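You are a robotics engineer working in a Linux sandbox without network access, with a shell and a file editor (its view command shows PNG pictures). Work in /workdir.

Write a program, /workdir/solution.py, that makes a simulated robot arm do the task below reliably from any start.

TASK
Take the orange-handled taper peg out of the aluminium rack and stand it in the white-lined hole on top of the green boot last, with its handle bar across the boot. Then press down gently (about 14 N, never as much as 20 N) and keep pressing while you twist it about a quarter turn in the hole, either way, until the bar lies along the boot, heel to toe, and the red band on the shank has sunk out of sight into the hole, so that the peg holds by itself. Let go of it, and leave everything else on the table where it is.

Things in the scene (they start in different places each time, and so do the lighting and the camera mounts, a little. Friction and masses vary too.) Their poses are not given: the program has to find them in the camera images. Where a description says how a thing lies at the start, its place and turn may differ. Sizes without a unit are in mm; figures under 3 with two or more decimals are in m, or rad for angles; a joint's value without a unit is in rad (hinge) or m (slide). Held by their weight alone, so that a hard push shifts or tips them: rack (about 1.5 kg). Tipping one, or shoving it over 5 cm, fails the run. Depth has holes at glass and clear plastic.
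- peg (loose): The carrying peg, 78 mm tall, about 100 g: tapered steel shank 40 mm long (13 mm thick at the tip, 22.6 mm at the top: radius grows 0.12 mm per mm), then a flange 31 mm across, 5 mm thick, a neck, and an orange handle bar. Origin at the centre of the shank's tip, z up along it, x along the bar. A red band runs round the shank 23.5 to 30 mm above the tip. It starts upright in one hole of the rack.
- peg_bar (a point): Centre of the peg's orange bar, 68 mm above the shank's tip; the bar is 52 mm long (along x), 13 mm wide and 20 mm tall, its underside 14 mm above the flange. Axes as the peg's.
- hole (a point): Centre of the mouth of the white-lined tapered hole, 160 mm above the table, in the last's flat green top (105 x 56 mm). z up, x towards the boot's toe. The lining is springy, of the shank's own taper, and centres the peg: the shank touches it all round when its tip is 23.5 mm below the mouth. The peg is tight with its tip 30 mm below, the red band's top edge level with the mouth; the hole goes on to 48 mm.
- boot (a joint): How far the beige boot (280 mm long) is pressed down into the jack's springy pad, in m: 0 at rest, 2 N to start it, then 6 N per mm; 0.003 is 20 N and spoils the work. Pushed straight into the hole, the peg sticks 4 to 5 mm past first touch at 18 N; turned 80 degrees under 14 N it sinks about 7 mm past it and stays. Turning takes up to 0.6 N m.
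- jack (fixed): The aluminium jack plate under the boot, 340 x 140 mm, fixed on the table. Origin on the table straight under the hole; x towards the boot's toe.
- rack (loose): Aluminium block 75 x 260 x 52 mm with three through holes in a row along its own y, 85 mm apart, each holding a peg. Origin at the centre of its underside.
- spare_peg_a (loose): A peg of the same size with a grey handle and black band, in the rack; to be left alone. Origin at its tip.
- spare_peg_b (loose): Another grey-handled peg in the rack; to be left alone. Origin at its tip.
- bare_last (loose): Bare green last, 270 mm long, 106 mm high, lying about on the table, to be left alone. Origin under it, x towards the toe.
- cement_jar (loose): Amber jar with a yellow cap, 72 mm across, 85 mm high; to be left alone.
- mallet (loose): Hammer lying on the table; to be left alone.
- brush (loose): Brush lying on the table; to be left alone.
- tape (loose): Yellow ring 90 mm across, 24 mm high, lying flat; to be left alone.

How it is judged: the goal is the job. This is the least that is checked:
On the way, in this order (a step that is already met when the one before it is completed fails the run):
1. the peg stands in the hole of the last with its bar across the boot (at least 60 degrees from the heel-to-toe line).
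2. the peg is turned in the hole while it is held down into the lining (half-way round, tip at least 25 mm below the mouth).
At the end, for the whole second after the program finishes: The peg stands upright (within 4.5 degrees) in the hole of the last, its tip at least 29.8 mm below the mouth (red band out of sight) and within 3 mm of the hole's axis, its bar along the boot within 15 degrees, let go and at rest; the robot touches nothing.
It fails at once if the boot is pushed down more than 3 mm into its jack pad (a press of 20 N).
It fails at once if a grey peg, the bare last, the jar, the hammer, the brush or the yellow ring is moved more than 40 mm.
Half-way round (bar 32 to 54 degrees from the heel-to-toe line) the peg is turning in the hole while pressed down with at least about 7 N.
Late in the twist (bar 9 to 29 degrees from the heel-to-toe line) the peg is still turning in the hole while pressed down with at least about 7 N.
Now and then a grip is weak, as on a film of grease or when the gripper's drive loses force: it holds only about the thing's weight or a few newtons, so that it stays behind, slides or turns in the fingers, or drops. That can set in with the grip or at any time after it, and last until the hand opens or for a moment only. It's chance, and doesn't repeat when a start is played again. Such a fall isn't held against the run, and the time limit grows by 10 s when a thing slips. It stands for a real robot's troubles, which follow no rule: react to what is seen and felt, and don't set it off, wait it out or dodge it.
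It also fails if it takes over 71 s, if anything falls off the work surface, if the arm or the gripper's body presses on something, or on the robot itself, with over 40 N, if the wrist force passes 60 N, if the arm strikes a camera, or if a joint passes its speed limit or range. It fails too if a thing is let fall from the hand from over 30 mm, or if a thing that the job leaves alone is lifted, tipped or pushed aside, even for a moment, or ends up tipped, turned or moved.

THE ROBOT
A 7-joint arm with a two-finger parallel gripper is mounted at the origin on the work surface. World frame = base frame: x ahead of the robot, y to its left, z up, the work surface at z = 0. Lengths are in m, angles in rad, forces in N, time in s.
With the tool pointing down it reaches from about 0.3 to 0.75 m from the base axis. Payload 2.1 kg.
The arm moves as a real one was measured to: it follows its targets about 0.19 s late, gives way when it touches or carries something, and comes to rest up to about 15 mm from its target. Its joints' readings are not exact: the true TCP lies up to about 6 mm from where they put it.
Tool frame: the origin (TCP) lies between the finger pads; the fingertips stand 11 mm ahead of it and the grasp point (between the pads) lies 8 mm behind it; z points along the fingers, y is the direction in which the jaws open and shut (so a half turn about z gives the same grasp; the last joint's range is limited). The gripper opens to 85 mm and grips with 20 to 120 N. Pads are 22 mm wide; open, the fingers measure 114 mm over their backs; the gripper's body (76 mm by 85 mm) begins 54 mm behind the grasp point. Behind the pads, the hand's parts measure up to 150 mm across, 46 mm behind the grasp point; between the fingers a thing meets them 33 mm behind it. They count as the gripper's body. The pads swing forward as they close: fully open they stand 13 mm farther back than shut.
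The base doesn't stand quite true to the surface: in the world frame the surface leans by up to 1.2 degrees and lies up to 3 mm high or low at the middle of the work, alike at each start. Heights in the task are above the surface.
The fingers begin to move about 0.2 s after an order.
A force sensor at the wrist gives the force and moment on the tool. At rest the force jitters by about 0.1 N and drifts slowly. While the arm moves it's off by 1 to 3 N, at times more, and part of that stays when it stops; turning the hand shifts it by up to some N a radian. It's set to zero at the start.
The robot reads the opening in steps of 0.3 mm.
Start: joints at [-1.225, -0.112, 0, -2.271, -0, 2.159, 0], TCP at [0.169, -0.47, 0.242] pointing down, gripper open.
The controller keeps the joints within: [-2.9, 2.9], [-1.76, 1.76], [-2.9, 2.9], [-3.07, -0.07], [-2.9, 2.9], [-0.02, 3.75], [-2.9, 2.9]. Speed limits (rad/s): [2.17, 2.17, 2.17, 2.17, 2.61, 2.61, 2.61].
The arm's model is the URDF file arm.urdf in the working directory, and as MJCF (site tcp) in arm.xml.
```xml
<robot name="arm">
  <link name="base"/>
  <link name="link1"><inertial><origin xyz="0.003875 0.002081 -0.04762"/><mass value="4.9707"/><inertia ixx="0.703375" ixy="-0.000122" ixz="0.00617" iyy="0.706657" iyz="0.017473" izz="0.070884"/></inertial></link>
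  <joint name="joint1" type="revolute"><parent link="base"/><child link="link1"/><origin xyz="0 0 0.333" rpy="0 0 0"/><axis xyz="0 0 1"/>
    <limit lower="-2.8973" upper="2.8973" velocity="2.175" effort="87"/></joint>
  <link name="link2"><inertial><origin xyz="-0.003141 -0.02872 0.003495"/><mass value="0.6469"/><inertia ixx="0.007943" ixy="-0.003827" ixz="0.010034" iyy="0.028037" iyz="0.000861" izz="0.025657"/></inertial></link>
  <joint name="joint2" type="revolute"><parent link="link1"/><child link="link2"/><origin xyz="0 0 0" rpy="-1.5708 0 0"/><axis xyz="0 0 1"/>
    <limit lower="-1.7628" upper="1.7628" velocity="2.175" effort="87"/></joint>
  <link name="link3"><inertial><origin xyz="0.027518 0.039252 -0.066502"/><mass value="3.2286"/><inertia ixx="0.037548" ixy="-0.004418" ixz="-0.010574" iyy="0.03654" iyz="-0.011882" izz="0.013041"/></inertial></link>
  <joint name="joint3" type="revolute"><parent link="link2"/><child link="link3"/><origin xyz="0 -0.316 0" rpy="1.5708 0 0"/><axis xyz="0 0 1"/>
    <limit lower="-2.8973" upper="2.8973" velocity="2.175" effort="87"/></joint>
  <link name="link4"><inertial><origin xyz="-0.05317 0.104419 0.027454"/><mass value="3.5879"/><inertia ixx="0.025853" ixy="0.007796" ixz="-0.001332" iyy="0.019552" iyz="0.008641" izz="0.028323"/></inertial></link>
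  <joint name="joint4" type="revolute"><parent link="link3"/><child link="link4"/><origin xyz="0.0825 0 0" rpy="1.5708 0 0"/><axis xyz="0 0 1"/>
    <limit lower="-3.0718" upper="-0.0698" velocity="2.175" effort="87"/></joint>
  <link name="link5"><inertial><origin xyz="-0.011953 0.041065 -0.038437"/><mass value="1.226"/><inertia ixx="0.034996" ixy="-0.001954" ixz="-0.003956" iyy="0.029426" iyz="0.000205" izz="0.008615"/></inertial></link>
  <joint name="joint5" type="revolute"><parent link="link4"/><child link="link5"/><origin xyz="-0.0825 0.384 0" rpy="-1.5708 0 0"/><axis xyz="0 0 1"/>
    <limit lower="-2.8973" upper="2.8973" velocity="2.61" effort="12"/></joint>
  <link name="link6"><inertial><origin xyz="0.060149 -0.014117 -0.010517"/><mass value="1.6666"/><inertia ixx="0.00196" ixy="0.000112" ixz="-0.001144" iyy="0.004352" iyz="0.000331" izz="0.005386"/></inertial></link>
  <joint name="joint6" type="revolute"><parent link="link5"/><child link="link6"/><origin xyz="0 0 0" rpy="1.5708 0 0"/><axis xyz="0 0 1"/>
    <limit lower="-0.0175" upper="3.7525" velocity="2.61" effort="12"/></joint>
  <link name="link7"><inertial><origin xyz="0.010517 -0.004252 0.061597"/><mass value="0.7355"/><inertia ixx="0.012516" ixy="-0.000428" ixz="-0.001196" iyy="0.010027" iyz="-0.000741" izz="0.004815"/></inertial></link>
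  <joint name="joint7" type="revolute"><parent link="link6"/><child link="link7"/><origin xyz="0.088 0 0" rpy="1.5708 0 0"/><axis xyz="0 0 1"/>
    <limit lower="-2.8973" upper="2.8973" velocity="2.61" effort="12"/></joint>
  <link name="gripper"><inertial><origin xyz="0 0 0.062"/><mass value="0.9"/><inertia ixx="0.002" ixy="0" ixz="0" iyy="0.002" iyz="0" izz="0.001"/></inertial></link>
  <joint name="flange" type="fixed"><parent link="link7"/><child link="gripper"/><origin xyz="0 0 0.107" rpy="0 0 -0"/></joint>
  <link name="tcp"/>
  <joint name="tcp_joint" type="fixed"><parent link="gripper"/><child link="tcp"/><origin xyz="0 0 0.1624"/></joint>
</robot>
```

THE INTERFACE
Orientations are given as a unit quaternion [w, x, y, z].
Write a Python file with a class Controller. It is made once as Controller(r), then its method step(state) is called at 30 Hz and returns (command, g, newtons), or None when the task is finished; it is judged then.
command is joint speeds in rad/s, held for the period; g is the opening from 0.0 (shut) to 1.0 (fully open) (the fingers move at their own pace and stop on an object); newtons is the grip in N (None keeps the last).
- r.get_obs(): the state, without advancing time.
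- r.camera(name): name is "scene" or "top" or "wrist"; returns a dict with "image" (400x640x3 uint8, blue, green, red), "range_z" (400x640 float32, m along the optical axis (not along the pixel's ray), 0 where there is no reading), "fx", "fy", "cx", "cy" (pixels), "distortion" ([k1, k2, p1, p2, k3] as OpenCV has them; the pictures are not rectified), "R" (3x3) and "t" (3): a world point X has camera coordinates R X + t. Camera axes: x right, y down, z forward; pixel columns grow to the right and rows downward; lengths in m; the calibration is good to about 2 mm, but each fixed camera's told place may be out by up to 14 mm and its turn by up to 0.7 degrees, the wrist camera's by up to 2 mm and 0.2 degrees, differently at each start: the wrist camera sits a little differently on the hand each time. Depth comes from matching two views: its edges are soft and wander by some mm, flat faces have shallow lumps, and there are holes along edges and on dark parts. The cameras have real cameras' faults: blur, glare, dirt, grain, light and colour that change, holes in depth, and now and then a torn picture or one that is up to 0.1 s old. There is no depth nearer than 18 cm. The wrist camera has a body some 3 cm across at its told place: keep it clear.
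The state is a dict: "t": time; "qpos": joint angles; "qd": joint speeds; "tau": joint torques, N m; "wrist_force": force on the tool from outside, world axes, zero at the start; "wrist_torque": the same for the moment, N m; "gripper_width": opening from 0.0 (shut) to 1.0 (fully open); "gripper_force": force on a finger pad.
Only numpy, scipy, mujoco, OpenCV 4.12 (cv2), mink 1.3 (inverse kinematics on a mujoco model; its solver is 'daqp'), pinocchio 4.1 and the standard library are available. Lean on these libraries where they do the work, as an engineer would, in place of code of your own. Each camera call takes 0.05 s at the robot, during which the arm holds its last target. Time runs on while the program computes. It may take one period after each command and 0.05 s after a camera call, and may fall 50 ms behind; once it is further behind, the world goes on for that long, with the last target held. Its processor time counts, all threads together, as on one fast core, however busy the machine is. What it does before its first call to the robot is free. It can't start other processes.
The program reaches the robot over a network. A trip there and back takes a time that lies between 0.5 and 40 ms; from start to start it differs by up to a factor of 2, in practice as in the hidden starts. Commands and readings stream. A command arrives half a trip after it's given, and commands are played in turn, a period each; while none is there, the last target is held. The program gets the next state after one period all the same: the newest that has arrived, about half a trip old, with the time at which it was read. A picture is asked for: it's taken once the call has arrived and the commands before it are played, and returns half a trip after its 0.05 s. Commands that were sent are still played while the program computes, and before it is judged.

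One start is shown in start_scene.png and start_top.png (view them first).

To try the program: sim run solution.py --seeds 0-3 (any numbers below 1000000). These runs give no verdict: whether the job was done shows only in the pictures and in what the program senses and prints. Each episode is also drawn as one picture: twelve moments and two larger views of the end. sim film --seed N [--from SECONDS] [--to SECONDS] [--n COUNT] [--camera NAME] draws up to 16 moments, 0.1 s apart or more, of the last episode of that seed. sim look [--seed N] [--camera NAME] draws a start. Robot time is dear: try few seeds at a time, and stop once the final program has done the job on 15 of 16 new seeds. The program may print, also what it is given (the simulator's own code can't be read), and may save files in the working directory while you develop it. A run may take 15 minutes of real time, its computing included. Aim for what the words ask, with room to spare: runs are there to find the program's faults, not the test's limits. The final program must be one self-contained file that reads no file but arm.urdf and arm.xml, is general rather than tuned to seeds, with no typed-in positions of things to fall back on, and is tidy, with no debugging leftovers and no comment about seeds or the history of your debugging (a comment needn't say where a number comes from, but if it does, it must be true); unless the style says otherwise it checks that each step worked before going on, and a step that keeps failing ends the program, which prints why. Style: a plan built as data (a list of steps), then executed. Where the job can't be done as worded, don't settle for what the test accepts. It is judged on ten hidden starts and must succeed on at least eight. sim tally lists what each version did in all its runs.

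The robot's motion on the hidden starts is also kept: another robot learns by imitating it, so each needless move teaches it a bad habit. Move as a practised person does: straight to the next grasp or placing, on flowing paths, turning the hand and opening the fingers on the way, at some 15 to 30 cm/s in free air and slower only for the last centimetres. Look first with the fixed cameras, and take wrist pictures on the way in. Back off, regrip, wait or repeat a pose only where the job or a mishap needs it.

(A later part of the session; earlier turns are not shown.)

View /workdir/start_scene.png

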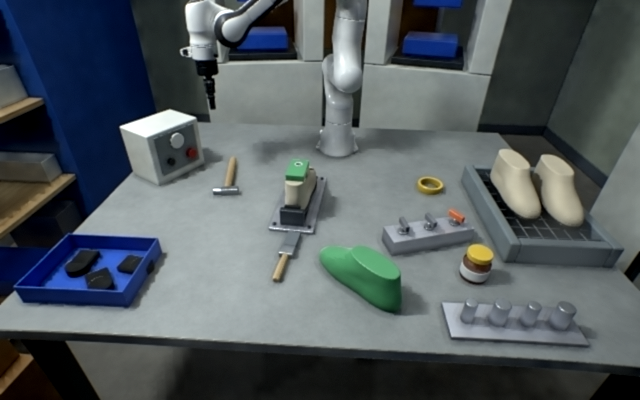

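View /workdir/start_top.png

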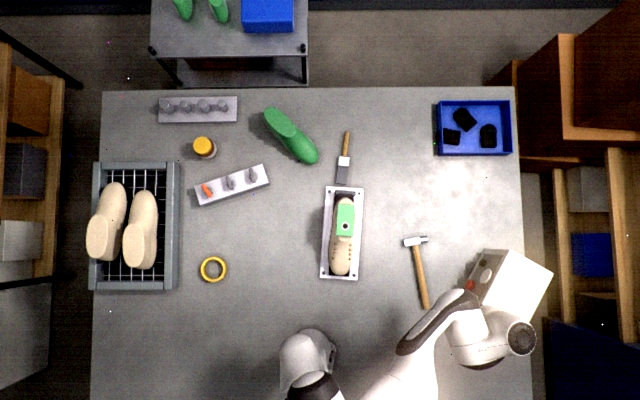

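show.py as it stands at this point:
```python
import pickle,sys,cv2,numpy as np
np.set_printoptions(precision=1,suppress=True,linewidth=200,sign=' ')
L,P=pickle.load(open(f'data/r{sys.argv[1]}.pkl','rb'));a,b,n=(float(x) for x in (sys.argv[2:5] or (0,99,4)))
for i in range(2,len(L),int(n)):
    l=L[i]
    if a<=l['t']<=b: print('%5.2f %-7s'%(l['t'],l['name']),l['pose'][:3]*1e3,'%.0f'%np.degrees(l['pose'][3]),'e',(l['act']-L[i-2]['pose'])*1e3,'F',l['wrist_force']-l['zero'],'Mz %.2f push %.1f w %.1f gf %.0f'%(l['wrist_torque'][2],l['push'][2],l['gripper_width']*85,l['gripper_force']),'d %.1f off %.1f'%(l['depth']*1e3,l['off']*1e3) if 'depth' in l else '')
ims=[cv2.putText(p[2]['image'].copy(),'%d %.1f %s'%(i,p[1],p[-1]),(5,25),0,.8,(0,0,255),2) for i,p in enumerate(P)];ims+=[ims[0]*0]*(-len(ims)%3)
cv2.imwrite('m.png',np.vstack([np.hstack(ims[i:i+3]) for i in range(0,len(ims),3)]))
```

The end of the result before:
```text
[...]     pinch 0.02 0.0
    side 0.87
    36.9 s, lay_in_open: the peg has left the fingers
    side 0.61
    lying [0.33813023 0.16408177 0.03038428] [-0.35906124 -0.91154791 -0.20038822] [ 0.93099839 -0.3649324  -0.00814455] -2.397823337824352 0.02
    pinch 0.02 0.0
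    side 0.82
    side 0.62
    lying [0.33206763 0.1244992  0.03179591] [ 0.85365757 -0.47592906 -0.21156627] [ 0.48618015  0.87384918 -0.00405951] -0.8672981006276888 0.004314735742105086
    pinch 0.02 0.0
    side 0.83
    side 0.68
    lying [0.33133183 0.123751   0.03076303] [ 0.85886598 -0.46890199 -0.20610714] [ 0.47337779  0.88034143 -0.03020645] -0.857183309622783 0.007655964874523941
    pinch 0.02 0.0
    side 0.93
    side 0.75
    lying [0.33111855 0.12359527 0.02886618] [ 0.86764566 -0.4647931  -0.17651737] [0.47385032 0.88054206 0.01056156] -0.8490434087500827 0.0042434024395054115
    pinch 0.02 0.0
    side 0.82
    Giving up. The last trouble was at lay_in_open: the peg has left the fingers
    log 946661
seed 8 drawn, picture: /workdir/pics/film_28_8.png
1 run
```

```bash
cd /workdir; cp data/r946661.pkl data/f3.pkl; python show.py 946661 5.2 7.2 3 | cut -c1-175; python show.py 946661 32.5 37.2 5 | cut -c1-175; cat > t10.py <<'E'
exec(open('all.py').read())
import pickle
np.set_printoptions(precision=3,suppress=True,linewidth=170)
L,P=pickle.load(open('data/f3.pkl','rb'))
ov=View(P[0][2]);print([(i,p[-1]) for i,p in enumerate(P)])
i=[i for i,p in enumerate(P) if p[-1]=='search'][-1];v=View(P[i][2]);peg=measure_lying_peg(v,spot_bar(v))
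c=Controller(None);c.peg=peg;c.up=v.up
for vs in([v],[ov]):
    cl=Clutter(vs,peg);print(cl.clearance(c.side_pose(),.07),cl.points[np.linalg.norm(cl.points[:,:2]-bar_centre(peg)[:2],axis=1)<.09])
E
python t10.py; sim film --seed 8 --from 5.3 --to 7.3 --n 8 --camera wrist
```

```text
 5.33 lift    [ 587.4   64.5   77.5] -25 e [ 0.2  0.5  1.2 -3.7  1.6  0. ] F [ 3.2 -0.5  0.8] Mz -0.04 push 0.0 w 11.8 gf 79 d 148.0 off 247.0
 5.42 lift    [ 587.4   64.5   78.9] -25 e [ 0.2  0.5  0.9 -3.5  1.6 -0. ] F [ 3.6 -0.8 -0.3] Mz -0.05 push 0.0 w 12.1 gf 59 d 148.0 off 247.0
 5.53 lift    [ 587.4   64.5   83.3] -25 e [ 0.1  0.5 -1.4 -3.2  1.5  0.2] F [ 3.2 -0.7 -0. ] Mz -0.03 push 0.0 w 13.4 gf 5 d 148.1 off 247.0
 5.62 lift    [ 587.4   64.5   91.9] -25 e [ 0.6  0.6 -6.  -3.   1.7 -1.6] F [ 3.2 -0.6 -0.8] Mz -0.04 push 0.0 w 13.4 gf 5 d 147.0 off 247.2
 5.72 lift    [ 587.4   64.5  105.4] -25 e [  0.7   0.6 -10.7  -2.9   1.8  -2.7] F [ 2.8 -0.4 -2.1] Mz -0.04 push 0.0 w 13.4 gf 3 d 141.5 off 247.3
 5.88 put_back [ 587.4   64.5  122.7] -25 e [ 0.3  0.5 -5.2 -2.9  1.7 -0.8] F [ 2.2 -0.1 -1.6] Mz -0.04 push 0.0 w 12.6 gf 4 d 135.1 off 247.2
 5.97 put_back [ 587.4   64.5  134.8] -25 e [ 1.1  0.6 -3.3 -2.8  2.1 -4.1] F [ 4.4 -1.8 -0.5] Mz -0.06 push 0.0 w 0.5 gf 0 d 116.5 off 247.8
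 6.08 put_back [ 587.4   64.5  138.3] -25 e [ 1.1  0.6  1.5 -2.8  2.2 -5.6] F [ 2.3 -1.6  1.4] Mz -0.04 push 0.0 w 0.0 gf 0 d 102.6 off 247.9
 6.17 put_back [ 587.4   64.5  138.4] -25 e [ 0.8  0.6  3.3 -2.8  2.2 -5.2] F [ 3.7 -0.4  0.7] Mz -0.04 push 0.0 w 0.0 gf 0 d 99.1 off 247.8
 6.28 put_back [ 587.4   64.5  138.4] -25 e [-0.   0.5  0.8 -2.7  1.7 -0.9] F [ 3.  -0.5 -0.2] Mz -0.03 push 0.0 w 0.0 gf 0 d 101.7 off 247.3
 6.38 put_back [ 587.4   64.5  138.4] -25 e [-0.8  0.4 -1.6 -2.5  1.3  3.1] F [ 3.3 -0.2 -0.5] Mz -0.04 push 0.0 w 3.4 gf 0 d 104.1 off 246.8
 6.47 put_back [ 587.4   64.5  138.4] -25 e [-1.   0.4 -2.3 -2.2  1.   4.2] F [ 3.2 -0.7  0.2] Mz -0.05 push 0.0 w 18.1 gf 0 d 104.7 off 246.6
 6.58 reach   [ 587.4   64.5  138.4] -25 e [-1.   0.3 -2.2 -2.   0.8  4.1] F [ 3.4 -0.6  0.3] Mz -0.06 push 0.0 w 33.1 gf 0 d 104.7 off 246.6
 6.67 reach   [ 587.4   64.4  138.4] -25 e [-1.   0.3 -2.2 -2.   0.8  4.1] F [ 3.2 -0.5  0. ] Mz -0.06 push 0.0 w 44.9 gf 0 d 104.7 off 246.6
 6.78 reach   [ 587.4   64.4  138.4] -25 e [-1.   0.3 -2.2 -1.9  0.8  4.1] F [ 3.3 -0.6  0. ] Mz -0.03 push 0.0 w 44.9 gf 0 d 104.7 off 246.6
 6.88 reach   [ 587.3   64.4  138.3] -25 e [-0.9  0.3 -2.2 -1.8  0.8  4.1] F [ 3.2 -0.8  0. ] Mz -0.03 push 0.0 w 44.9 gf 0 d 104.7 off 246.6
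 6.97 reach   [ 587.2   64.4  138.2] -25 e [-0.8  0.4 -2.1 -1.6  0.7  4. ] F [ 3.3 -0.6  0. ] Mz -0.04 push 0.0 w 44.9 gf 0 d 104.6 off 246.6
 7.08 reach   [ 587.1   64.4  138.2] -25 e [-0.6  0.3 -1.7 -1.5  0.6  3.5] F [ 3.5 -0.5 -0.1] Mz -0.03 push 0.0 w 44.9 gf 0 d 104.3 off 246.6
 7.17 reach   [ 587.1   64.4  138.1] -25 e [-0.4  0.3 -1.2 -1.5  0.6  2.8] F [ 3.2 -0.6  0.1] Mz -0.05 push 0.0 w 44.9 gf 0 d 104.0 off 246.6
32.61 pinch_fallen [ 370.9  109.2  240. ] -28 e [ 0.5  0.1  0.2 -1.8  0.4  0.4] F [ 3.1 -0.  -0.4] Mz -0.06 push 0.0 w 42.0 gf 0 d -78.5 off 279.6
32.77 pinch_fallen [ 370.8  109.2  240. ] -29 e [ 0.5  0.1  0.  -8.1  0.3  0.8] F [ 3.2 -1.2  0.2] Mz -0.06 push 0.0 w 42.0 gf 0 d -78.3 off 278.9
32.94 pinch_fallen [ 370.8  109.2  239.5] -29 e [ 0.3  0.  -0.2 -6.9  0.2  1.3] F [ 3. -1. -0.] Mz -0.04 push 0.0 w 42.0 gf 0 d -78.1 off 279.0
33.11 pinch_fallen [ 370.8  109.2  231.8] -29 e [-0.6 -0.2  2.3 -4.  -0.5  3.5] F [ 3.3 -0.7  0.7] Mz -0.03 push 0.0 w 42.0 gf 0 d -77.0 off 279.2
33.27 pinch_fallen [ 370.9  109.1  209.3] -29 e [-3.2 -0.9  8.6 -2.3 -1.4  6.6] F [ 2.7 -0.6  0.5] Mz -0.04 push 0.0 w 42.0 gf 0 d -67.0 off 279.4
33.44 pinch_fallen [ 370.9  109.1  173.6] -29 e [-3.7 -1.  12.  -2.2 -0.7  4.5] F [ 2.1  0.2  0.1] Mz -0.05 push 0.0 w 42.0 gf 0 d -39.2 off 279.3
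33.61 pinch_fallen [ 371.   109.1  134.1] -29 e [-4.2 -1.1 11.4 -2.1 -0.7  4.7] F [ 3.6 -0.1  0.3] Mz -0.04 push 0.0 w 42.0 gf 0 d 0.9 off 279.0
33.77 pinch_fallen [ 371.   109.1  102.9] -29 e [-4.2 -1.   8.1 -2.  -0.6  5. ] F [ 1.9 -0.9 -0.7] Mz -0.05 push 0.0 w 42.0 gf 0 d 39.9 off 278.7
33.94 pinch_fallen [ 371.1  109.1   86.7] -29 e [-3.3 -0.7  4.  -1.7 -0.9  5.6] F [ 3.2 -0.5 -1.6] Mz -0.02 push 0.0 w 42.0 gf 0 d 66.5 off 278.3
34.11 pinch_fallen [ 371.1  109.1   83.1] -29 e [-2.3 -0.4  1.  -1.3 -0.9  5.1] F [ 3.2 -1.5 -0.5] Mz -0.03 push 0.0 w 42.0 gf 0 d 77.2 off 278.1
34.33 pinch_fallen [ 371.2  109.5   82.8] -29 e [-1.6 -0.3  0.9 -1.3 -0.5  3.8] F [ 3.  -0.7  0. ] Mz -0.04 push 0.0 w 42.0 gf 0 d 77.8 off 278.1
34.49 pinch_fallen [ 371.8  111.2   80.2] -29 e [-1.7 -1.2  2.  -1.8 -0.2  2.7] F [ 3.1 -0.7  0.6] Mz -0.05 push 0.0 w 42.0 gf 0 d 78.1 off 278.2
34.66 pinch_fallen [ 372.1  112.1   73.8] -29 e [-1.5  0.1  3.3  3.5  0.3  1. ] F [ 3.1 -0.5  0.3] Mz -0.04 push 0.0 w 42.0 gf 0 d 81.6 off 280.7
34.83 pinch_fallen [ 372.2  112.1   64. ] -29 e [-1.1  1.2  3.9  5.9  0.6  0.2] F [ 2.3  0.2  0.7] Mz -0.03 push 0.0 w 42.0 gf 0 d 89.6 off 281.6
34.99 pinch_fallen [ 372.2  112.1   52.9] -29 e [-1.   1.2  3.5  5.8  0.8 -0.1] F [ 2.5 -0.4  0. ] Mz -0.04 push 0.0 w 42.0 gf 0 d 100.8 off 281.5
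35.16 pinch_fallen [ 372.3  112.1   41.8] -29 e [-1.2  1.1  2.8  5.   0.6  0.1] F [ 2.4 -0.4 -1.1] Mz -0.03 push 0.0 w 42.0 gf 0 d 112.7 off 281.3
35.33 pinch_fallen [ 372.3  112.1   32. ] -29 e [-1.   0.8  2.4  4.2  0.4  0.1] F [ 1.8 -0.4  0.9] Mz -0.03 push 0.0 w 42.0 gf 0 d 123.6 off 280.8
35.49 pinch_fallen [ 372.4  112.1   25.6] -29 e [-0.5  0.7  1.2  3.4  0.4  0.2] F [ 3.2 -0.3 -0.3] Mz -0.04 push 0.0 w 42.0 gf 0 d 132.8 off 280.4
35.66 pinch_fallen [ 372.4  112.1   23.1] -29 e [-0.3  0.6 -0.2  2.6  0.3  0.6] F [ 2.7 -0.6 -0.2] Mz -0.04 push 0.0 w 42.0 gf 0 d 138.1 off 280.2
35.83 pinch_fallen [ 372.4  112.1   22.9] -29 e [-0.6  0.5 -0.6  2.1 -0.   1.3] F [ 3.3 -0.5  0.4] Mz -0.03 push 0.0 w 42.0 gf 0 d 139.5 off 280.2
35.99 pinch_fallen [ 372.4  112.1   22.9] -29 e [-0.6  0.4 -0.6  1.8 -0.   1.3] F [ 2.9 -0.5  0. ] Mz -0.05 push 0.0 w 42.0 gf 0 d 139.4 off 280.1
36.16 pinch_fallen [ 372.4  112.1   22.9] -29 e [-0.2  0.4 -0.2  1.5  0.2  0.4] F [ 2.9 -1.1  0.4] Mz -0.03 push 0.0 w 26.8 gf 79 d 139.0 off 279.9
36.38 lay_in_open [ 372.4  112.1   23.8] -29 e [-0.   0.4 -0.1  1.3  0.4 -0.2] F [ 3.3 -0.4 -0.3] Mz -0.04 push 0.0 w 26.5 gf 74 d 137.2 off 340.3
36.54 lay_in_open [ 372.3  112.1   33.1] -29 e [ 0.3  0.5 -4.3  1.4  0.6 -1.1] F [ 2.8 -0.7 -2. ] Mz -0.04 push 0.0 w 28.1 gf 41 d 136.6 off 340.2
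36.71 lay_in_open [ 372.3  112.1   56.6] -29 e [  0.5   0.5 -11.4   1.3  -0.6   2.7] F [ 2.6 -0.5 -2.6] Mz -0.05 push 0.0 w 28.1 gf 38 d 126.1 off 340.3
36.88 lay_in_open [ 372.2  112.1   92.8] -29 e [  1.7   0.6 -15.1   1.   -1.3   3.8] F [ 2.2 -0.8 -0.3] Mz -0.08 push 0.0 w 22.9 gf 0 d 97.9 off 340.1
37.04 search  [ 372.1  112.1  128.9] -29 e [  0.6   0.1 -13.6   0.7  -1.7   3.3] F [ 2.3 -0.7  1.3] Mz -0.04 push 0.0 w 0.3 gf 0 d 57.0 off 340.6
[(0, 'survey'), (1, 'descend'), (2, 'grip'), (3, 'lift'), (4, 'search'), (5, 'search'), (6, 'pinch_fallen'), (7, 'pinch_fallen'), (8, 'search'), (9, 'search'), (10, 'pinch_fallen'), (11, 'pinch_fallen'), (12, 'search'), (13, 'search'), (14, 'pinch_fallen'), (15, 'pinch_fallen'), (16, 'search'), (17, 'search'), (18, 'pinch_fallen'), (19, 'pinch_fallen'), (20, 'search'), (21, 'search'), (22, 'pinch_fallen'), (23, 'pinch_fallen'), (24, 'search'), (25, 'search'), (26, 'pinch_fallen'), (27, 'pinch_fallen')]
side 0.75
0.02 []
0.0042434024395054115 []
picture: /workdir/pics/part_1_8.png
```

```bash
cd /workdir; cat part_ctl.py
```

View /workdir/pics/part_1_8.png

```text


# ---------------------------------------------------------------- the job

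FULL_OPENING = 0.085
READY_OPENING = 0.045
GRIP_FORCE = 80.0
TCP_BELOW_BAR = 0.011      # leaves the fingertips 2 mm above the flange
TOUCH_DEPTH = 0.0235
TIGHT_DEPTH = 0.030
PRESS_FORCE = 16.0         # on the boot: 15 N from the hand and the peg's own weight
CRUISE = 0.27              # m/s
TURN_RATE = 1.0            # rad/s in free air
TWIST_RATE = 0.7           # rad/s in the hole
ACROSS = np.radians(105)   # the twist runs from a little past square ...
ALONG = np.radians(-5)     # ... to a little past the heel-to-toe line
# Where to aim, in the peg's axes, after the tip has met the rim so many times.
RIM_SEARCH = np.array([[0, 0, 0], [0, 0, 0], [1, 0, 0], [-1, 0, 0], [0, 1, 0], [0, -1, 0]]) * 0.0025

WRIST_RANGE = 2.6          # of the hand's yaw from the arm's bearing

# How a fallen peg is taken by its bar: the hand's lean, the TCP's place from the bar's centre
# (towards the handle, sideways, up) and the width that the pads close to.
SideGrip = namedtuple("SideGrip", "lean offset width")
FLAT_BAR_GRIP = SideGrip(np.radians(52), (-0.004, 0, 0.0065), 2 * BAR_HALF[0])
UPENDED_BAR_GRIP = SideGrip(np.radians(38), (0, 0, 0), 2 * BAR_HALF[1])

# The plan, and the plans that take over from it after a mishap. Each name is a method of Controller.
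FETCH = ["reach", "descend", "grip", "lift"]
PLACE = ["carry", "align", "insert"]
TIGHTEN = ["press", "twist", "release", "inspect"]
JOB = ["survey"] + FETCH + PLACE + TIGHTEN
RETAKE = ["put_back"] + FETCH + PLACE + TIGHTEN
REALIGN = ["back_off", "align", "insert"] + TIGHTEN
LET_GO = ["release", "inspect"]
RETIGHTEN = ["descend", "grip"] + TIGHTEN
RECOVER = ["search"]
MOVE_FALLEN = ["pinch_fallen", "lay_in_open", "search"]
STAND_FALLEN = ["take_fallen"] + PLACE
CHANGE_GRIP = ["seat", "release", "reach"] + RETIGHTEN
MOST_TRIES = 6             # of any one step


class Setback(Exception):
    """A step did not work. `remedy` is the list of steps that replaces the rest of the plan."""

    def __init__(self, reason, remedy):
        super().__init__(reason)
        self.remedy = remedy


def outward(frame):
    """The upright frame or its half turn, whichever has x pointing away from the robot."""
    bearing = heading(frame.origin)
    return Frame(frame.origin, upright(bearing + wrap(heading(frame.axes[:, 0]) - bearing), frame.axes[:, 2]))


def latest(sightings):
    """The newest sighting, at the median height of all: a stale picture in a descent errs in height."""
    newest = sightings[-1]
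    return Frame(np.r_[newest.origin[:2], np.median([s.origin[2] for s in sightings])], newest.axes)


class Controller:
    def __init__(self, r):
        self.robot = r
        self.arm = Arm()
        self.opening = FULL_OPENING
        self.peg = None            # frame of the peg where it stands
        self.held = None           # frame of the peg in the tool's frame
        self.hole = None           # frame of the hole's mouth, x along the boot
        self.in_hole = False
        self.sideways = False      # the peg is held aslant, after a fall
        self.rim_hits = 0
        self.side = 1              # the side of the boot's line on which the twist starts
        self.forces = deque(maxlen=15)
        self.zero = np.zeros(3)
        self.done = False
        self.routine = self.execute(JOB)

    def step(self, state):
        self.state = state
        self.arm.sense(state)
        self.forces.append(np.array(state["wrist_force"]))
        if next(self.routine, "finished") == "finished":
            return None
        return self.arm.command(), self.opening / FULL_OPENING, GRIP_FORCE

    def execute(self, steps):
        """Run the steps in turn. A step may return, or fail with, a list that replaces the rest."""
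        plan, tries, trouble = deque(steps), Counter(), None
        while plan and tries[plan[0]] < MOST_TRIES:
            name = plan.popleft()
            tries[name] += 1
            try:
                plan = deque((yield from getattr(self, name)()) or plan)
            except Setback as setback:
                trouble = f"{name}: {setback}"
                print(f"{self.state['t']:.1f} s, {trouble}")
                plan = deque(setback.remedy)
        if not self.done:
            print(f"Giving up. The last trouble was at {trouble}")
            self.arm.halt()
            yield from self.until()

    # ------------------------------------------------------------ senses

    def look(self, camera="wrist"):
        return View(self.robot.camera(camera))

    def wait(self, seconds):
        for _ in range(round(seconds / DT)):
            yield

    def until(self, time_left=0.0):
        while self.arm.time_left() > time_left:
            yield

    def holding_until(self, time_left=0.0):
        while self.arm.time_left() > time_left:
            yield
            self.check_holding()

    def width(self):
        return self.state["gripper_width"] * FULL_OPENING

    def check_holding(self):
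        if self.width() < 0.5 * self.grip_width:
            raise Setback("the peg has left the fingers", RECOVER)

    def check_firm(self):
        if abs(self.width() - self.grip_width) > 0.0025 or self.state["gripper_force"] < 0.2 * GRIP_FORCE:
            raise Setback("the grip has given way", LET_GO)

    def pressing(self):
        return (np.mean(list(self.forces)[-3:], axis=0) - self.zero) @ self.hole.axes[:, 2]

    def carried(self):
        arm = self.arm
        return Frame(arm.position + arm.axes @ self.held.origin, arm.axes @ self.held.axes)

    def depth(self):
        return (self.hole.origin - self.carried().origin) @ self.hole.axes[:, 2]

    def off_axis(self):
        miss = self.hole.origin + self.aim_offset() - self.carried().origin
        return np.linalg.norm(np.cross(miss, self.hole.axes[:, 2]))

    def bar_angle(self, peg):
        """Angle of the bar from the heel-to-toe line."""
        return heading(self.hole.axes.T @ peg.axes[:, 0])

    def close_fingers(self):
        """Shut the fingers and take a picture, from which the camera's place on the hand is known."""
        arm = self.arm
        self.opening = 0.0
        for _ in range(round(1.0 / DT)):
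            yield
            if self.state["gripper_force"] > 0.5 * GRIP_FORCE:
                break
        arm.yielding = True
        yield from self.wait(0.07)
        self.grip_width = self.width()
        view = self.look()
        self.camera_in_tool = Frame(arm.axes.T @ (view.centre - arm.position), arm.axes.T @ view.R.T)
        self.held = Frame(arm.axes.T @ (self.peg.origin - arm.position), arm.axes.T @ self.peg.axes)
        return view

    def check_grip(self, least, most, remedy):
        force = self.state["gripper_force"]
        if not least < self.grip_width < most or force < 0.5 * GRIP_FORCE:
            raise Setback(f"a poor grip, {self.grip_width * 1000:.0f} mm wide with {force:.0f} N", remedy)

    def watch_held(self, view):
        """Bring the peg's place in the fingers up to date from a wrist picture. True if it has slid."""
        axes = view.R.T @ self.camera_in_tool.axes.T
        position = view.centre - axes @ self.camera_in_tool.origin
        expected = Frame(position + axes @ self.held.origin, axes @ self.held.axes)
        if self.sideways:
            peg = measure_from_side(view, [expected], [0.003, 0.002, 0.002, 0.04, 0.04, 0.1]) or expected
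            self.held = Frame(axes.T @ (peg.origin - position), axes.T @ peg.axes)
            print("held", (self.held.origin * 1e3).round(1), self.held.axes[:, 2].round(3))  #DEV
            return False
        slide, aside = measure_held_bar(view, expected)
        print("held", slide and round(slide * 1e3, 1), aside and round(aside * 1e3, 1))  #DEV
        slid = slide is not None and slide > 0.003
        change = [0.0, np.clip(aside or 0.0, -0.002, 0.002), -slide if slid else 0.0]
        self.held = Frame(self.held.origin + self.held.axes @ change, self.held.axes)
        return slid

    def come_down(self, pose, duration):
        """Move down to a pose, stopping early if the hand meets something."""
        arm = self.arm
        arm.move(pose, duration)
        resting = self.forces[-1][2]
        while arm.time_left() > 0:
            yield
            if min(force[2] for force in list(self.forces)[-2:]) > resting + 6:
                arm.halt(0.05)
                yield from self.until()

    # ------------------------------------------------------------ poses

    def grasp_pose(self, clearance=0.0):
        position = self.peg.origin + self.peg.axes[:, 2] * (BAR_HEIGHT - TCP_BELOW_BAR + clearance)
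        return tool_pose(position, self.peg.axes @ FLIP, self.arm.goal[3])

    def aim_offset(self):
        return self.hole.axes @ turn(self.side * ACROSS * UP) @ RIM_SEARCH[self.rim_hits % len(RIM_SEARCH)]

    def pose_in_hole(self, depth):
        """Pose that has the held peg's tip at this depth, with the bar across the boot."""
        axes = self.hole.axes @ turn(self.side * ACROSS * UP) @ self.held.axes.T
        tip = self.hole.origin + self.aim_offset() - self.hole.axes[:, 2] * depth
        return tool_pose(tip - axes @ self.held.origin, axes, heading(tip))

    def choose_side(self):
        """Twist from the side that needs the least turning of the hand and keeps the wrist in range."""
        now = self.arm.goal

        def cost(side):
            yaw = heading(self.hole.axes[:, 0]) + side * ACROSS
            wrist = yaw - heading(self.hole.origin)
            return abs(yaw - now[3]) + abs(wrist - now[3] + heading(now)) + 100 * (abs(wrist) > WRIST_RANGE)

        self.side = min((-1, 1), key=cost)

    def travel_time(self, pose):
        change = pose - self.arm.goal
        return max(np.linalg.norm(change[:2]) / CRUISE, np.linalg.norm(change[3:]) / TURN_RATE) + 0.8

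    # ------------------------------------------------------------ steps of the job

    def survey(self):
        """Find the peg and the hole with the fixed cameras."""
        for camera in ("top", "top", "scene"):
            view = self.look(camera)
            peg, hole = spot_racked_peg(view), spot_last(view)
            if peg and hole:
                self.peg, self.hole = outward(peg), outward(hole)
                self.overview, self.peg_to_hole = view, hole.origin - peg.origin
                return
            yield
        raise Setback("the peg or the last is not to be seen", JOB)

    def reach(self):
        """Fly to above the peg, opening and turning the hand, until the wrist camera has it."""
        arm = self.arm
        above = self.grasp_pose(0.06)
        travel = self.travel_time(above)
        drop = above[2] - arm.goal[2]
        arm.move(np.r_[above[:2], arm.goal[2], above[3:]], travel, ramp=0.8)
        arm.shift([0, 0, drop], 1.6, delay=max(travel - 1.1, 0.0), ramp=0.8)
        self.opening = READY_OPENING
        yield from self.until(0.85)
        for _ in range(8):
            peg = measure_standing_peg(self.look(), self.peg)
            if peg:
                self.peg = peg
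                return
            yield from self.wait(0.2)
        raise Setback("the wrist camera does not see the peg", RECOVER)

    def descend(self):
        """Come down round the bar, correcting from wrist pictures."""
        arm = self.arm
        lead = min(arm.time_left(), 0.3)
        arm.move(np.r_[self.grasp_pose()[:2], arm.goal[2], self.grasp_pose()[3:]], 0.7)
        arm.move(self.grasp_pose(), 1.4, delay=lead)
        sightings = [self.peg]
        for time_left in (1.1, 0.65):
            yield from self.until(time_left)
            peg = measure_standing_peg(self.look(), self.peg)
            print("peg", peg and (peg.origin * 1e3).round(1))  #DEV
            if peg:
                sightings.append(peg)
                self.peg = latest(sightings)
                arm.move(self.grasp_pose(), 0.5)
        yield from self.until(0.1)
        for _ in range(round(1.0 / DT)):
            if np.linalg.norm(arm.position - arm.goal[:3]) < 0.004:
                break
            yield

    def grip(self):
        """Close on the bar and see how it sits in the fingers."""
        view = yield from self.close_fingers()
        # The pads centre the bar and square it up; only its pitch is kept.
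        self.held = Frame(self.held.origin * [1, 0, 1], FLIP @ turn([0, self.held.axes[0, 2], 0]))
        self.sideways = False
        self.check_grip(0.0095, 0.0155, LET_GO if self.in_hole else RETAKE)
        self.watch_held(view)

    def lift(self):
        """Draw the peg out of the rack, making sure that it comes along."""
        arm = self.arm
        if self.peg_to_hole is not None:
            # The fixed camera errs alike at both places, so the peg's correction serves the hole too.
            self.hole, self.peg_to_hole = Frame(self.peg.origin + self.peg_to_hole, self.hole.axes), None
        self.choose_side()
        arm.yielding = False
        start = arm.position[2]
        arm.shift([0, 0, self.pose_in_hole(-0.055)[2] - arm.goal[2]], 1.6, ramp=0.8)
        while arm.position[2] < start + 0.010 and arm.time_left() > 0:
            yield
        if self.watch_held(self.look()) or self.state["gripper_force"] < 0.2 * GRIP_FORCE:
            raise Setback("the peg slips in the fingers", RETAKE)

    def carry(self):
        """Bring the peg over the hole, turning its bar across the boot."""
        arm = self.arm
        above = self.pose_in_hole(-0.055)
        travel = self.travel_time(above)
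        arm.move(above, travel, delay=0.05, ramp=0.8)
        yield from self.holding_until(0.4)

    def align(self):
        """Sink to just over the mouth, lining the tip up with the hole from wrist pictures."""
        arm = self.arm
        arm.move(self.pose_in_hole(-0.012), 1.3, ramp=0.65)
        sightings = []
        for count in range(1, 8):
            yield from self.wait(0.33)
            self.check_holding()
            view = self.look()
            hole = measure_hole(view, self.hole)
            print("hole", hole and (hole.origin * 1e3).round(1))  #DEV
            if hole:
                sightings.append(hole)
                self.hole = latest(sightings)
            if self.watch_held(view):
                print(f"{self.state['t']:.1f} s, align: the peg has slid in the fingers")
            goal = self.pose_in_hole(-0.012)
            arm.move(goal, 0.3 + min(np.linalg.norm((goal - arm.goal)[:3]) / 0.025, 0.4))
            agreed = len(sightings) > 1 and np.linalg.norm((sightings[-1].origin - sightings[-2].origin)[:2]) < 0.0015
            if count >= 3 and agreed:
                return
        if not sightings:
            raise Setback("the wrist camera does not see the hole", REALIGN)

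    def insert(self):
        """Lower the shank into the hole until it is about to meet the lining."""
        arm = self.arm
        for _ in range(round(1.5 / DT)):
            if self.off_axis() < 0.0018:
                break
            yield
        self.zero = np.median(self.forces, axis=0)
        arm.move(self.pose_in_hole(TOUCH_DEPTH - 0.001), 1.55, ramp=0.5)
        free = list(self.forces)
        while arm.time_left() > 0.05:
            yield
            self.check_holding()
            if self.depth() < TOUCH_DEPTH - 0.005:
                free.append(self.forces[-1])
                if self.pressing() > 4:
                    self.rim_hits += 1
                    raise Setback("the tip is stopped short", REALIGN)
        self.zero = np.median(free, axis=0)
        self.in_hole, self.rim_hits = True, 0
        if self.sideways:
            return CHANGE_GRIP
        self.watch_held(self.look())
        if self.held.origin[2] > BAR_HEIGHT - TCP_BELOW_BAR + 0.006:
            raise Setback("the peg hangs too low in the fingers to be twisted", CHANGE_GRIP)

    def regulate(self, aim):
        """One period of pressing down with `aim` newtons, by the wrist sensor."""
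        self.check_firm()
        up = self.hole.axes[:, 2]
        error = np.clip(self.aims[0] - self.pressing(), -4, 2)
        self.correction = np.clip(self.correction + 2.5 * DT * error, -6, 4)
        self.aims.append(aim)
        self.arm.push = -up * (0.9 * aim + self.correction)
        self.arm.creep = -up * 0.02

    def press(self):
        """Build up the press."""
        arm = self.arm
        self.correction, self.aims = 0.0, deque([0.0] * 6, maxlen=6)
        arm.yielding = True
        arm.shift(-self.hole.axes[:, 2] * np.clip(TOUCH_DEPTH + 0.005 - self.depth(), 0.002, 0.007), 1.0)
        for k in range(round(3.0 / DT)):
            self.regulate(min(15 * DT * k, PRESS_FORCE))
            yield
            if k * DT > 1.1 and self.pressing() > PRESS_FORCE - 2.0:
                return
        raise Setback("the press does not build up", LET_GO)

    def twist(self):
        """Turn the bar along the boot, pressing all the while."""
        arm = self.arm
        angle = self.bar_angle(self.carried())
        stops = [self.side * ALONG]
        if abs(angle) < np.radians(25):
            # Too little way is left for the peg to sink any further: swing out and back.
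            stops.insert(0, self.side * np.radians(40))
        for stop in stops:
            sink = np.clip(TIGHT_DEPTH + 0.003 - self.depth(), 0, 0.004)
            arm.shift(np.r_[-self.hole.axes[:, 2] * sink, stop - angle], abs(stop - angle) / TWIST_RATE + 0.5, ramp=0.5)
            angle = stop
            for _ in range(round((arm.time_left() + 0.1) / DT)):
                self.regulate(PRESS_FORCE)
                yield

    def release(self):
        """Ease off, open the fingers and draw back."""
        arm = self.arm
        up = self.hole.axes[:, 2]
        clear = max(READY_OPENING, self.grip_width + 0.02)
        arm.halt(0.1)
        if arm.push.any():
            full, arm.creep = arm.push, up * 0.02
            arm.shift(up * 0.002, 0.6)
            for k in range(1, 19):
                arm.push = full * (1 + np.cos(np.pi * k / 18)) / 2
                if k == 16:
                    self.opening = clear
                yield
            arm.push, arm.creep = np.zeros(3), np.zeros(3)
        self.opening, self.peg = clear, self.carried()
        for _ in range(round(1.0 / DT)):
            yield
            if self.width() > self.grip_width + 0.005:
                break
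        arm.yielding = False
        arm.shift(up * 0.08, 1.1)
        yield from self.until()

    def inspect(self):
        """Measure how deep the peg sits and how its bar lies."""
        depths = []
        for _ in range(5):
            view = self.look()
            peg = measure_standing_peg(view, self.peg)
            if peg:
                self.peg = peg
                depths.append(measure_sinking(view, peg, self.hole))
                if len([d for d in depths if d]) == 2:
                    break
            yield
        self.zero = np.median(list(self.forces)[-3:], axis=0) - UP
        if not depths or np.linalg.norm((self.peg.origin - self.hole.origin)[:2]) > 0.01:
            raise Setback("the peg does not stand in the hole", RECOVER)
        sunk = np.mean([d for d in depths if d] or [(self.hole.origin - self.peg.origin)[2]])
        angle = np.degrees(wrap(self.bar_angle(self.peg)))
        report = f"tip {sunk * 1000:.1f} mm below the mouth, bar {abs(angle):.0f} degrees off the boot's line"
        if sunk < TIGHT_DEPTH or abs(angle) > 10:
            raise Setback(f"not tight yet: {report}", RETIGHTEN)
        self.done = True
        print(f"Done at {self.state['t']:.1f} s: {report}.")

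    # ------------------------------------------------------------ remedies

    def put_back(self):
        """Set the peg down where it stood in the rack and open the fingers."""
        arm = self.arm
        arm.halt()
        yield from self.until()
        if self.width() > 0.005:
            self.watch_held(self.look())
            height = (self.carried().origin - self.peg.origin)[2]
            if height > 0.003:
                arm.shift([0, 0, 0.002 - height], height / 0.08 + 0.5)
                yield from self.until()
        self.opening = READY_OPENING
        yield from self.wait(0.4)
        arm.yielding = False

    def back_off(self):
        """Raise the tip clear of the last, to where the wrist camera sees past it."""
        arm = self.arm
        arm.halt(0.05)
        arm.shift([0, 0, self.pose_in_hole(-0.04)[2] - arm.goal[2]], 0.8, ramp=0.3)
        yield from self.holding_until(0.1)

    def seat(self):
        """Lower the peg until the lining is felt to carry it."""
        self.arm.shift(-self.hole.axes[:, 2] * 0.015, 1.3, ramp=0.3)
        while self.pressing() < 2.5:
            if self.arm.time_left() <= 0:
                self.in_hole = False
                raise Setback("the lining is not felt", REALIGN)
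            yield
            self.check_holding()

    def fly(self, pose):
        self.arm.move(pose, max(self.travel_time(pose), abs(pose[2] - self.arm.goal[2]) / CRUISE + 0.8), ramp=0.8)
        yield from self.until()

    def search(self):
        """Find a lost peg, look at it from above and choose how to go on."""
        arm = self.arm
        arm.halt()
        arm.yielding, self.in_hole, self.opening = False, False, 0.07
        yield from self.wait(0.5)
        if arm.goal[2] < 0.23:
            yield from self.fly(np.r_[arm.goal[:2], 0.25, arm.goal[3:]])
        for camera in ("wrist", "scene", "top"):
            place = spot_bar(self.look(camera))
            if place is not None:
                break
            yield
        else:
            # The arm may hide the peg: draw it in towards the base.
            yield from self.fly(np.r_[unit(arm.goal[:2]) * 0.33, 0.35, heading(arm.goal), 0, 0])
            raise Setback("the peg is not to be seen", RECOVER)
        yaw = heading(place) + np.clip(arm.goal[3] - heading(place), -1.6, 1.6)
        ahead = 0.02 * np.array([np.cos(yaw), np.sin(yaw)])
        yield from self.fly(np.r_[place[:2] + ahead, max(0.24, place[2] + 0.07), yaw, 0, 0])

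        view = self.look()
        place = spot_bar(view)
        if place is None:
            raise Setback("the wrist camera does not see the peg", RECOVER)
        standing = Frame(place - view.up * PEG_HEIGHT, upright(yaw, view.up))
        if view.height(place) > LAST_HEIGHT + 0.035 and np.linalg.norm((place - self.hole.origin)[:2]) < 0.015:
            self.peg, self.in_hole = Frame(standing.origin, self.hole.axes @ turn(self.side * np.pi / 3 * UP)), True
            return ["reach"] + RETIGHTEN
        if abs(view.height(place) - RACKED_BAR_TOP) < 0.007:
            self.peg = outward(measure_standing_peg(view, standing) or standing)
            return FETCH + PLACE + TIGHTEN
        peg = measure_lying_peg(view, place)
        if peg is None:
            raise Setback("it is not clear how the peg lies", RECOVER)
        self.peg, self.up = peg, view.up
        self.nearby, self.clutter = Clutter([view], peg), Clutter([view, self.overview], peg)
        handy = abs(self.handle_bearing()) < 1.2 and np.hypot(*place[:2]) < 0.56
        room = self.clutter.clearance(self.side_pose(), self.side_grip().width + 0.018)
        print("lying", peg.origin, peg.axes[:, 2], peg.axes[:, 0], self.handle_bearing(), room)  #DEV
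        return STAND_FALLEN if handy and room > 0.008 else MOVE_FALLEN

    def handle_bearing(self):
        """Direction of the lying peg's handle, counted from straight away from the robot."""
        return wrap(heading(self.peg.axes[:, 2]) - heading(self.peg.origin), 2 * np.pi)

    def lying_axes(self):
        """Level axes with x towards the lying peg's handle."""
        return upright(heading(self.peg.axes[:, 2]), self.up)

    def side_grip(self):
        return UPENDED_BAR_GRIP if abs(self.peg.axes[2, 0]) > 0.7 else FLAT_BAR_GRIP

    def side_pose(self, back=0.0):
        """Pose with the pads on the lying peg's bar, the hand leaning out over the handle."""
        level, grip = self.lying_axes(), self.side_grip()
        axes = level @ turn([0, grip.lean, 0]) @ FLIP
        position = bar_centre(self.peg) + level @ grip.offset - axes[:, 2] * back
        return tool_pose(position, axes, heading(position))

    def pinch_pose(self, half_turn, roll, back=0.0):
        """Pose with the pads on the rim of the lying peg's flange, the hand rolled about the peg."""
        level = self.lying_axes()
        axes = level @ turn([roll, 0, 0]) @ turn(half_turn * UP) @ FLIP
        flange = self.peg.origin + self.peg.axes[:, 2] * FLANGE_HEIGHT
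        position = flange - level[:, 0] * 0.004 - axes[:, 2] * (0.016 * abs(roll) + back)
        return tool_pose(position, axes, heading(position))

    def close_in_on_fallen(self, pose_at):
        """Come down on the lying peg along the fingers, with a last look on the way."""
        arm = self.arm
        near = pose_at(0.06)
        yield from self.fly(np.r_[pose_at(0.12)[:2], arm.goal[2], near[3:]])
        arm.move(near, 1.3)
        yield from self.until()
        self.peg = measure_from_side(self.look(), [self.peg], [0.004, 0.004, 0.004, 0.04, 0.04, 0.1]) or self.peg
        arm.move(pose_at(0.06), 0.5)
        yield from self.come_down(pose_at(0.0), 1.6)

    def pinch_fallen(self):
        """Take a peg that lies awkwardly by its flange, from the side that has the most room."""
        bearing = self.handle_bearing()
        half_turn = np.pi if abs(bearing) > np.pi / 2 else 0.0
        self.opening = 0.042
        room, roll = max((self.nearby.clearance(self.pinch_pose(half_turn, roll), self.opening) - 0.01 * abs(roll), roll)
                         for roll in (0.0, -0.18, 0.18, -0.36, 0.36))
        print("pinch", room, roll)  #DEV
        if room < -0.008:
            raise Setback("there is no room for the hand round the fallen peg", [])
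        yield from self.close_in_on_fallen(lambda back: self.pinch_pose(half_turn, roll, back))
        yield from self.close_fingers()
        self.check_grip(0.015, 0.036, RECOVER)

    def lay_in_open(self):
        """Lay the pinched peg down in the open, its handle away from the robot."""
        arm = self.arm
        spot, start = self.clutter.open_spot(), arm.goal.copy()
        bearing = self.handle_bearing()
        swing = heading(spot) - heading(self.peg.origin) + np.clip(bearing, -0.8, 0.8) - bearing
        position = np.r_[spot, start[2] - (spot - start[:2]) @ self.up[:2]]
        down = tool_pose(position, turn(swing * UP) @ tool_axes(start), heading(spot))
        high = np.r_[down[:2], 0.22, down[3:]]
        arm.yielding = False
        arm.shift(np.r_[-tool_axes(start)[:2, 2] * 0.1, high[2] - start[2]], 1.5)
        arm.move(high, self.travel_time(high), delay=1.0, ramp=0.8)
        yield from self.holding_until(0.3)
        arm.move(down + [0, 0, 0.025, 0, 0, 0], 1.4)
        yield from self.holding_until(0.3)
        yield from self.come_down(down, 1.1)

    def take_fallen(self):
        """Take the lying peg by its bar, so that the hand can stand it up, and lift it."""
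        arm = self.arm
        width = self.side_grip().width
        self.opening = width + 0.018
        yield from self.close_in_on_fallen(self.side_pose)
        view = yield from self.close_fingers()
        self.sideways = True
        self.check_grip(width - 0.005, width + 0.005, RECOVER)
        self.watch_held(view)
        if abs(self.pose_in_hole(0.0)[3] - heading(self.hole.origin)) > np.pi / 2:
            self.held = Frame(self.held.origin, self.held.axes @ turn(np.pi * UP))
        arm.yielding = False
        arm.shift([0, 0, self.pose_in_hole(-0.055)[2] - arm.goal[2]], 1.8, ramp=0.8)
        yield from self.holding_until(0.8)
```

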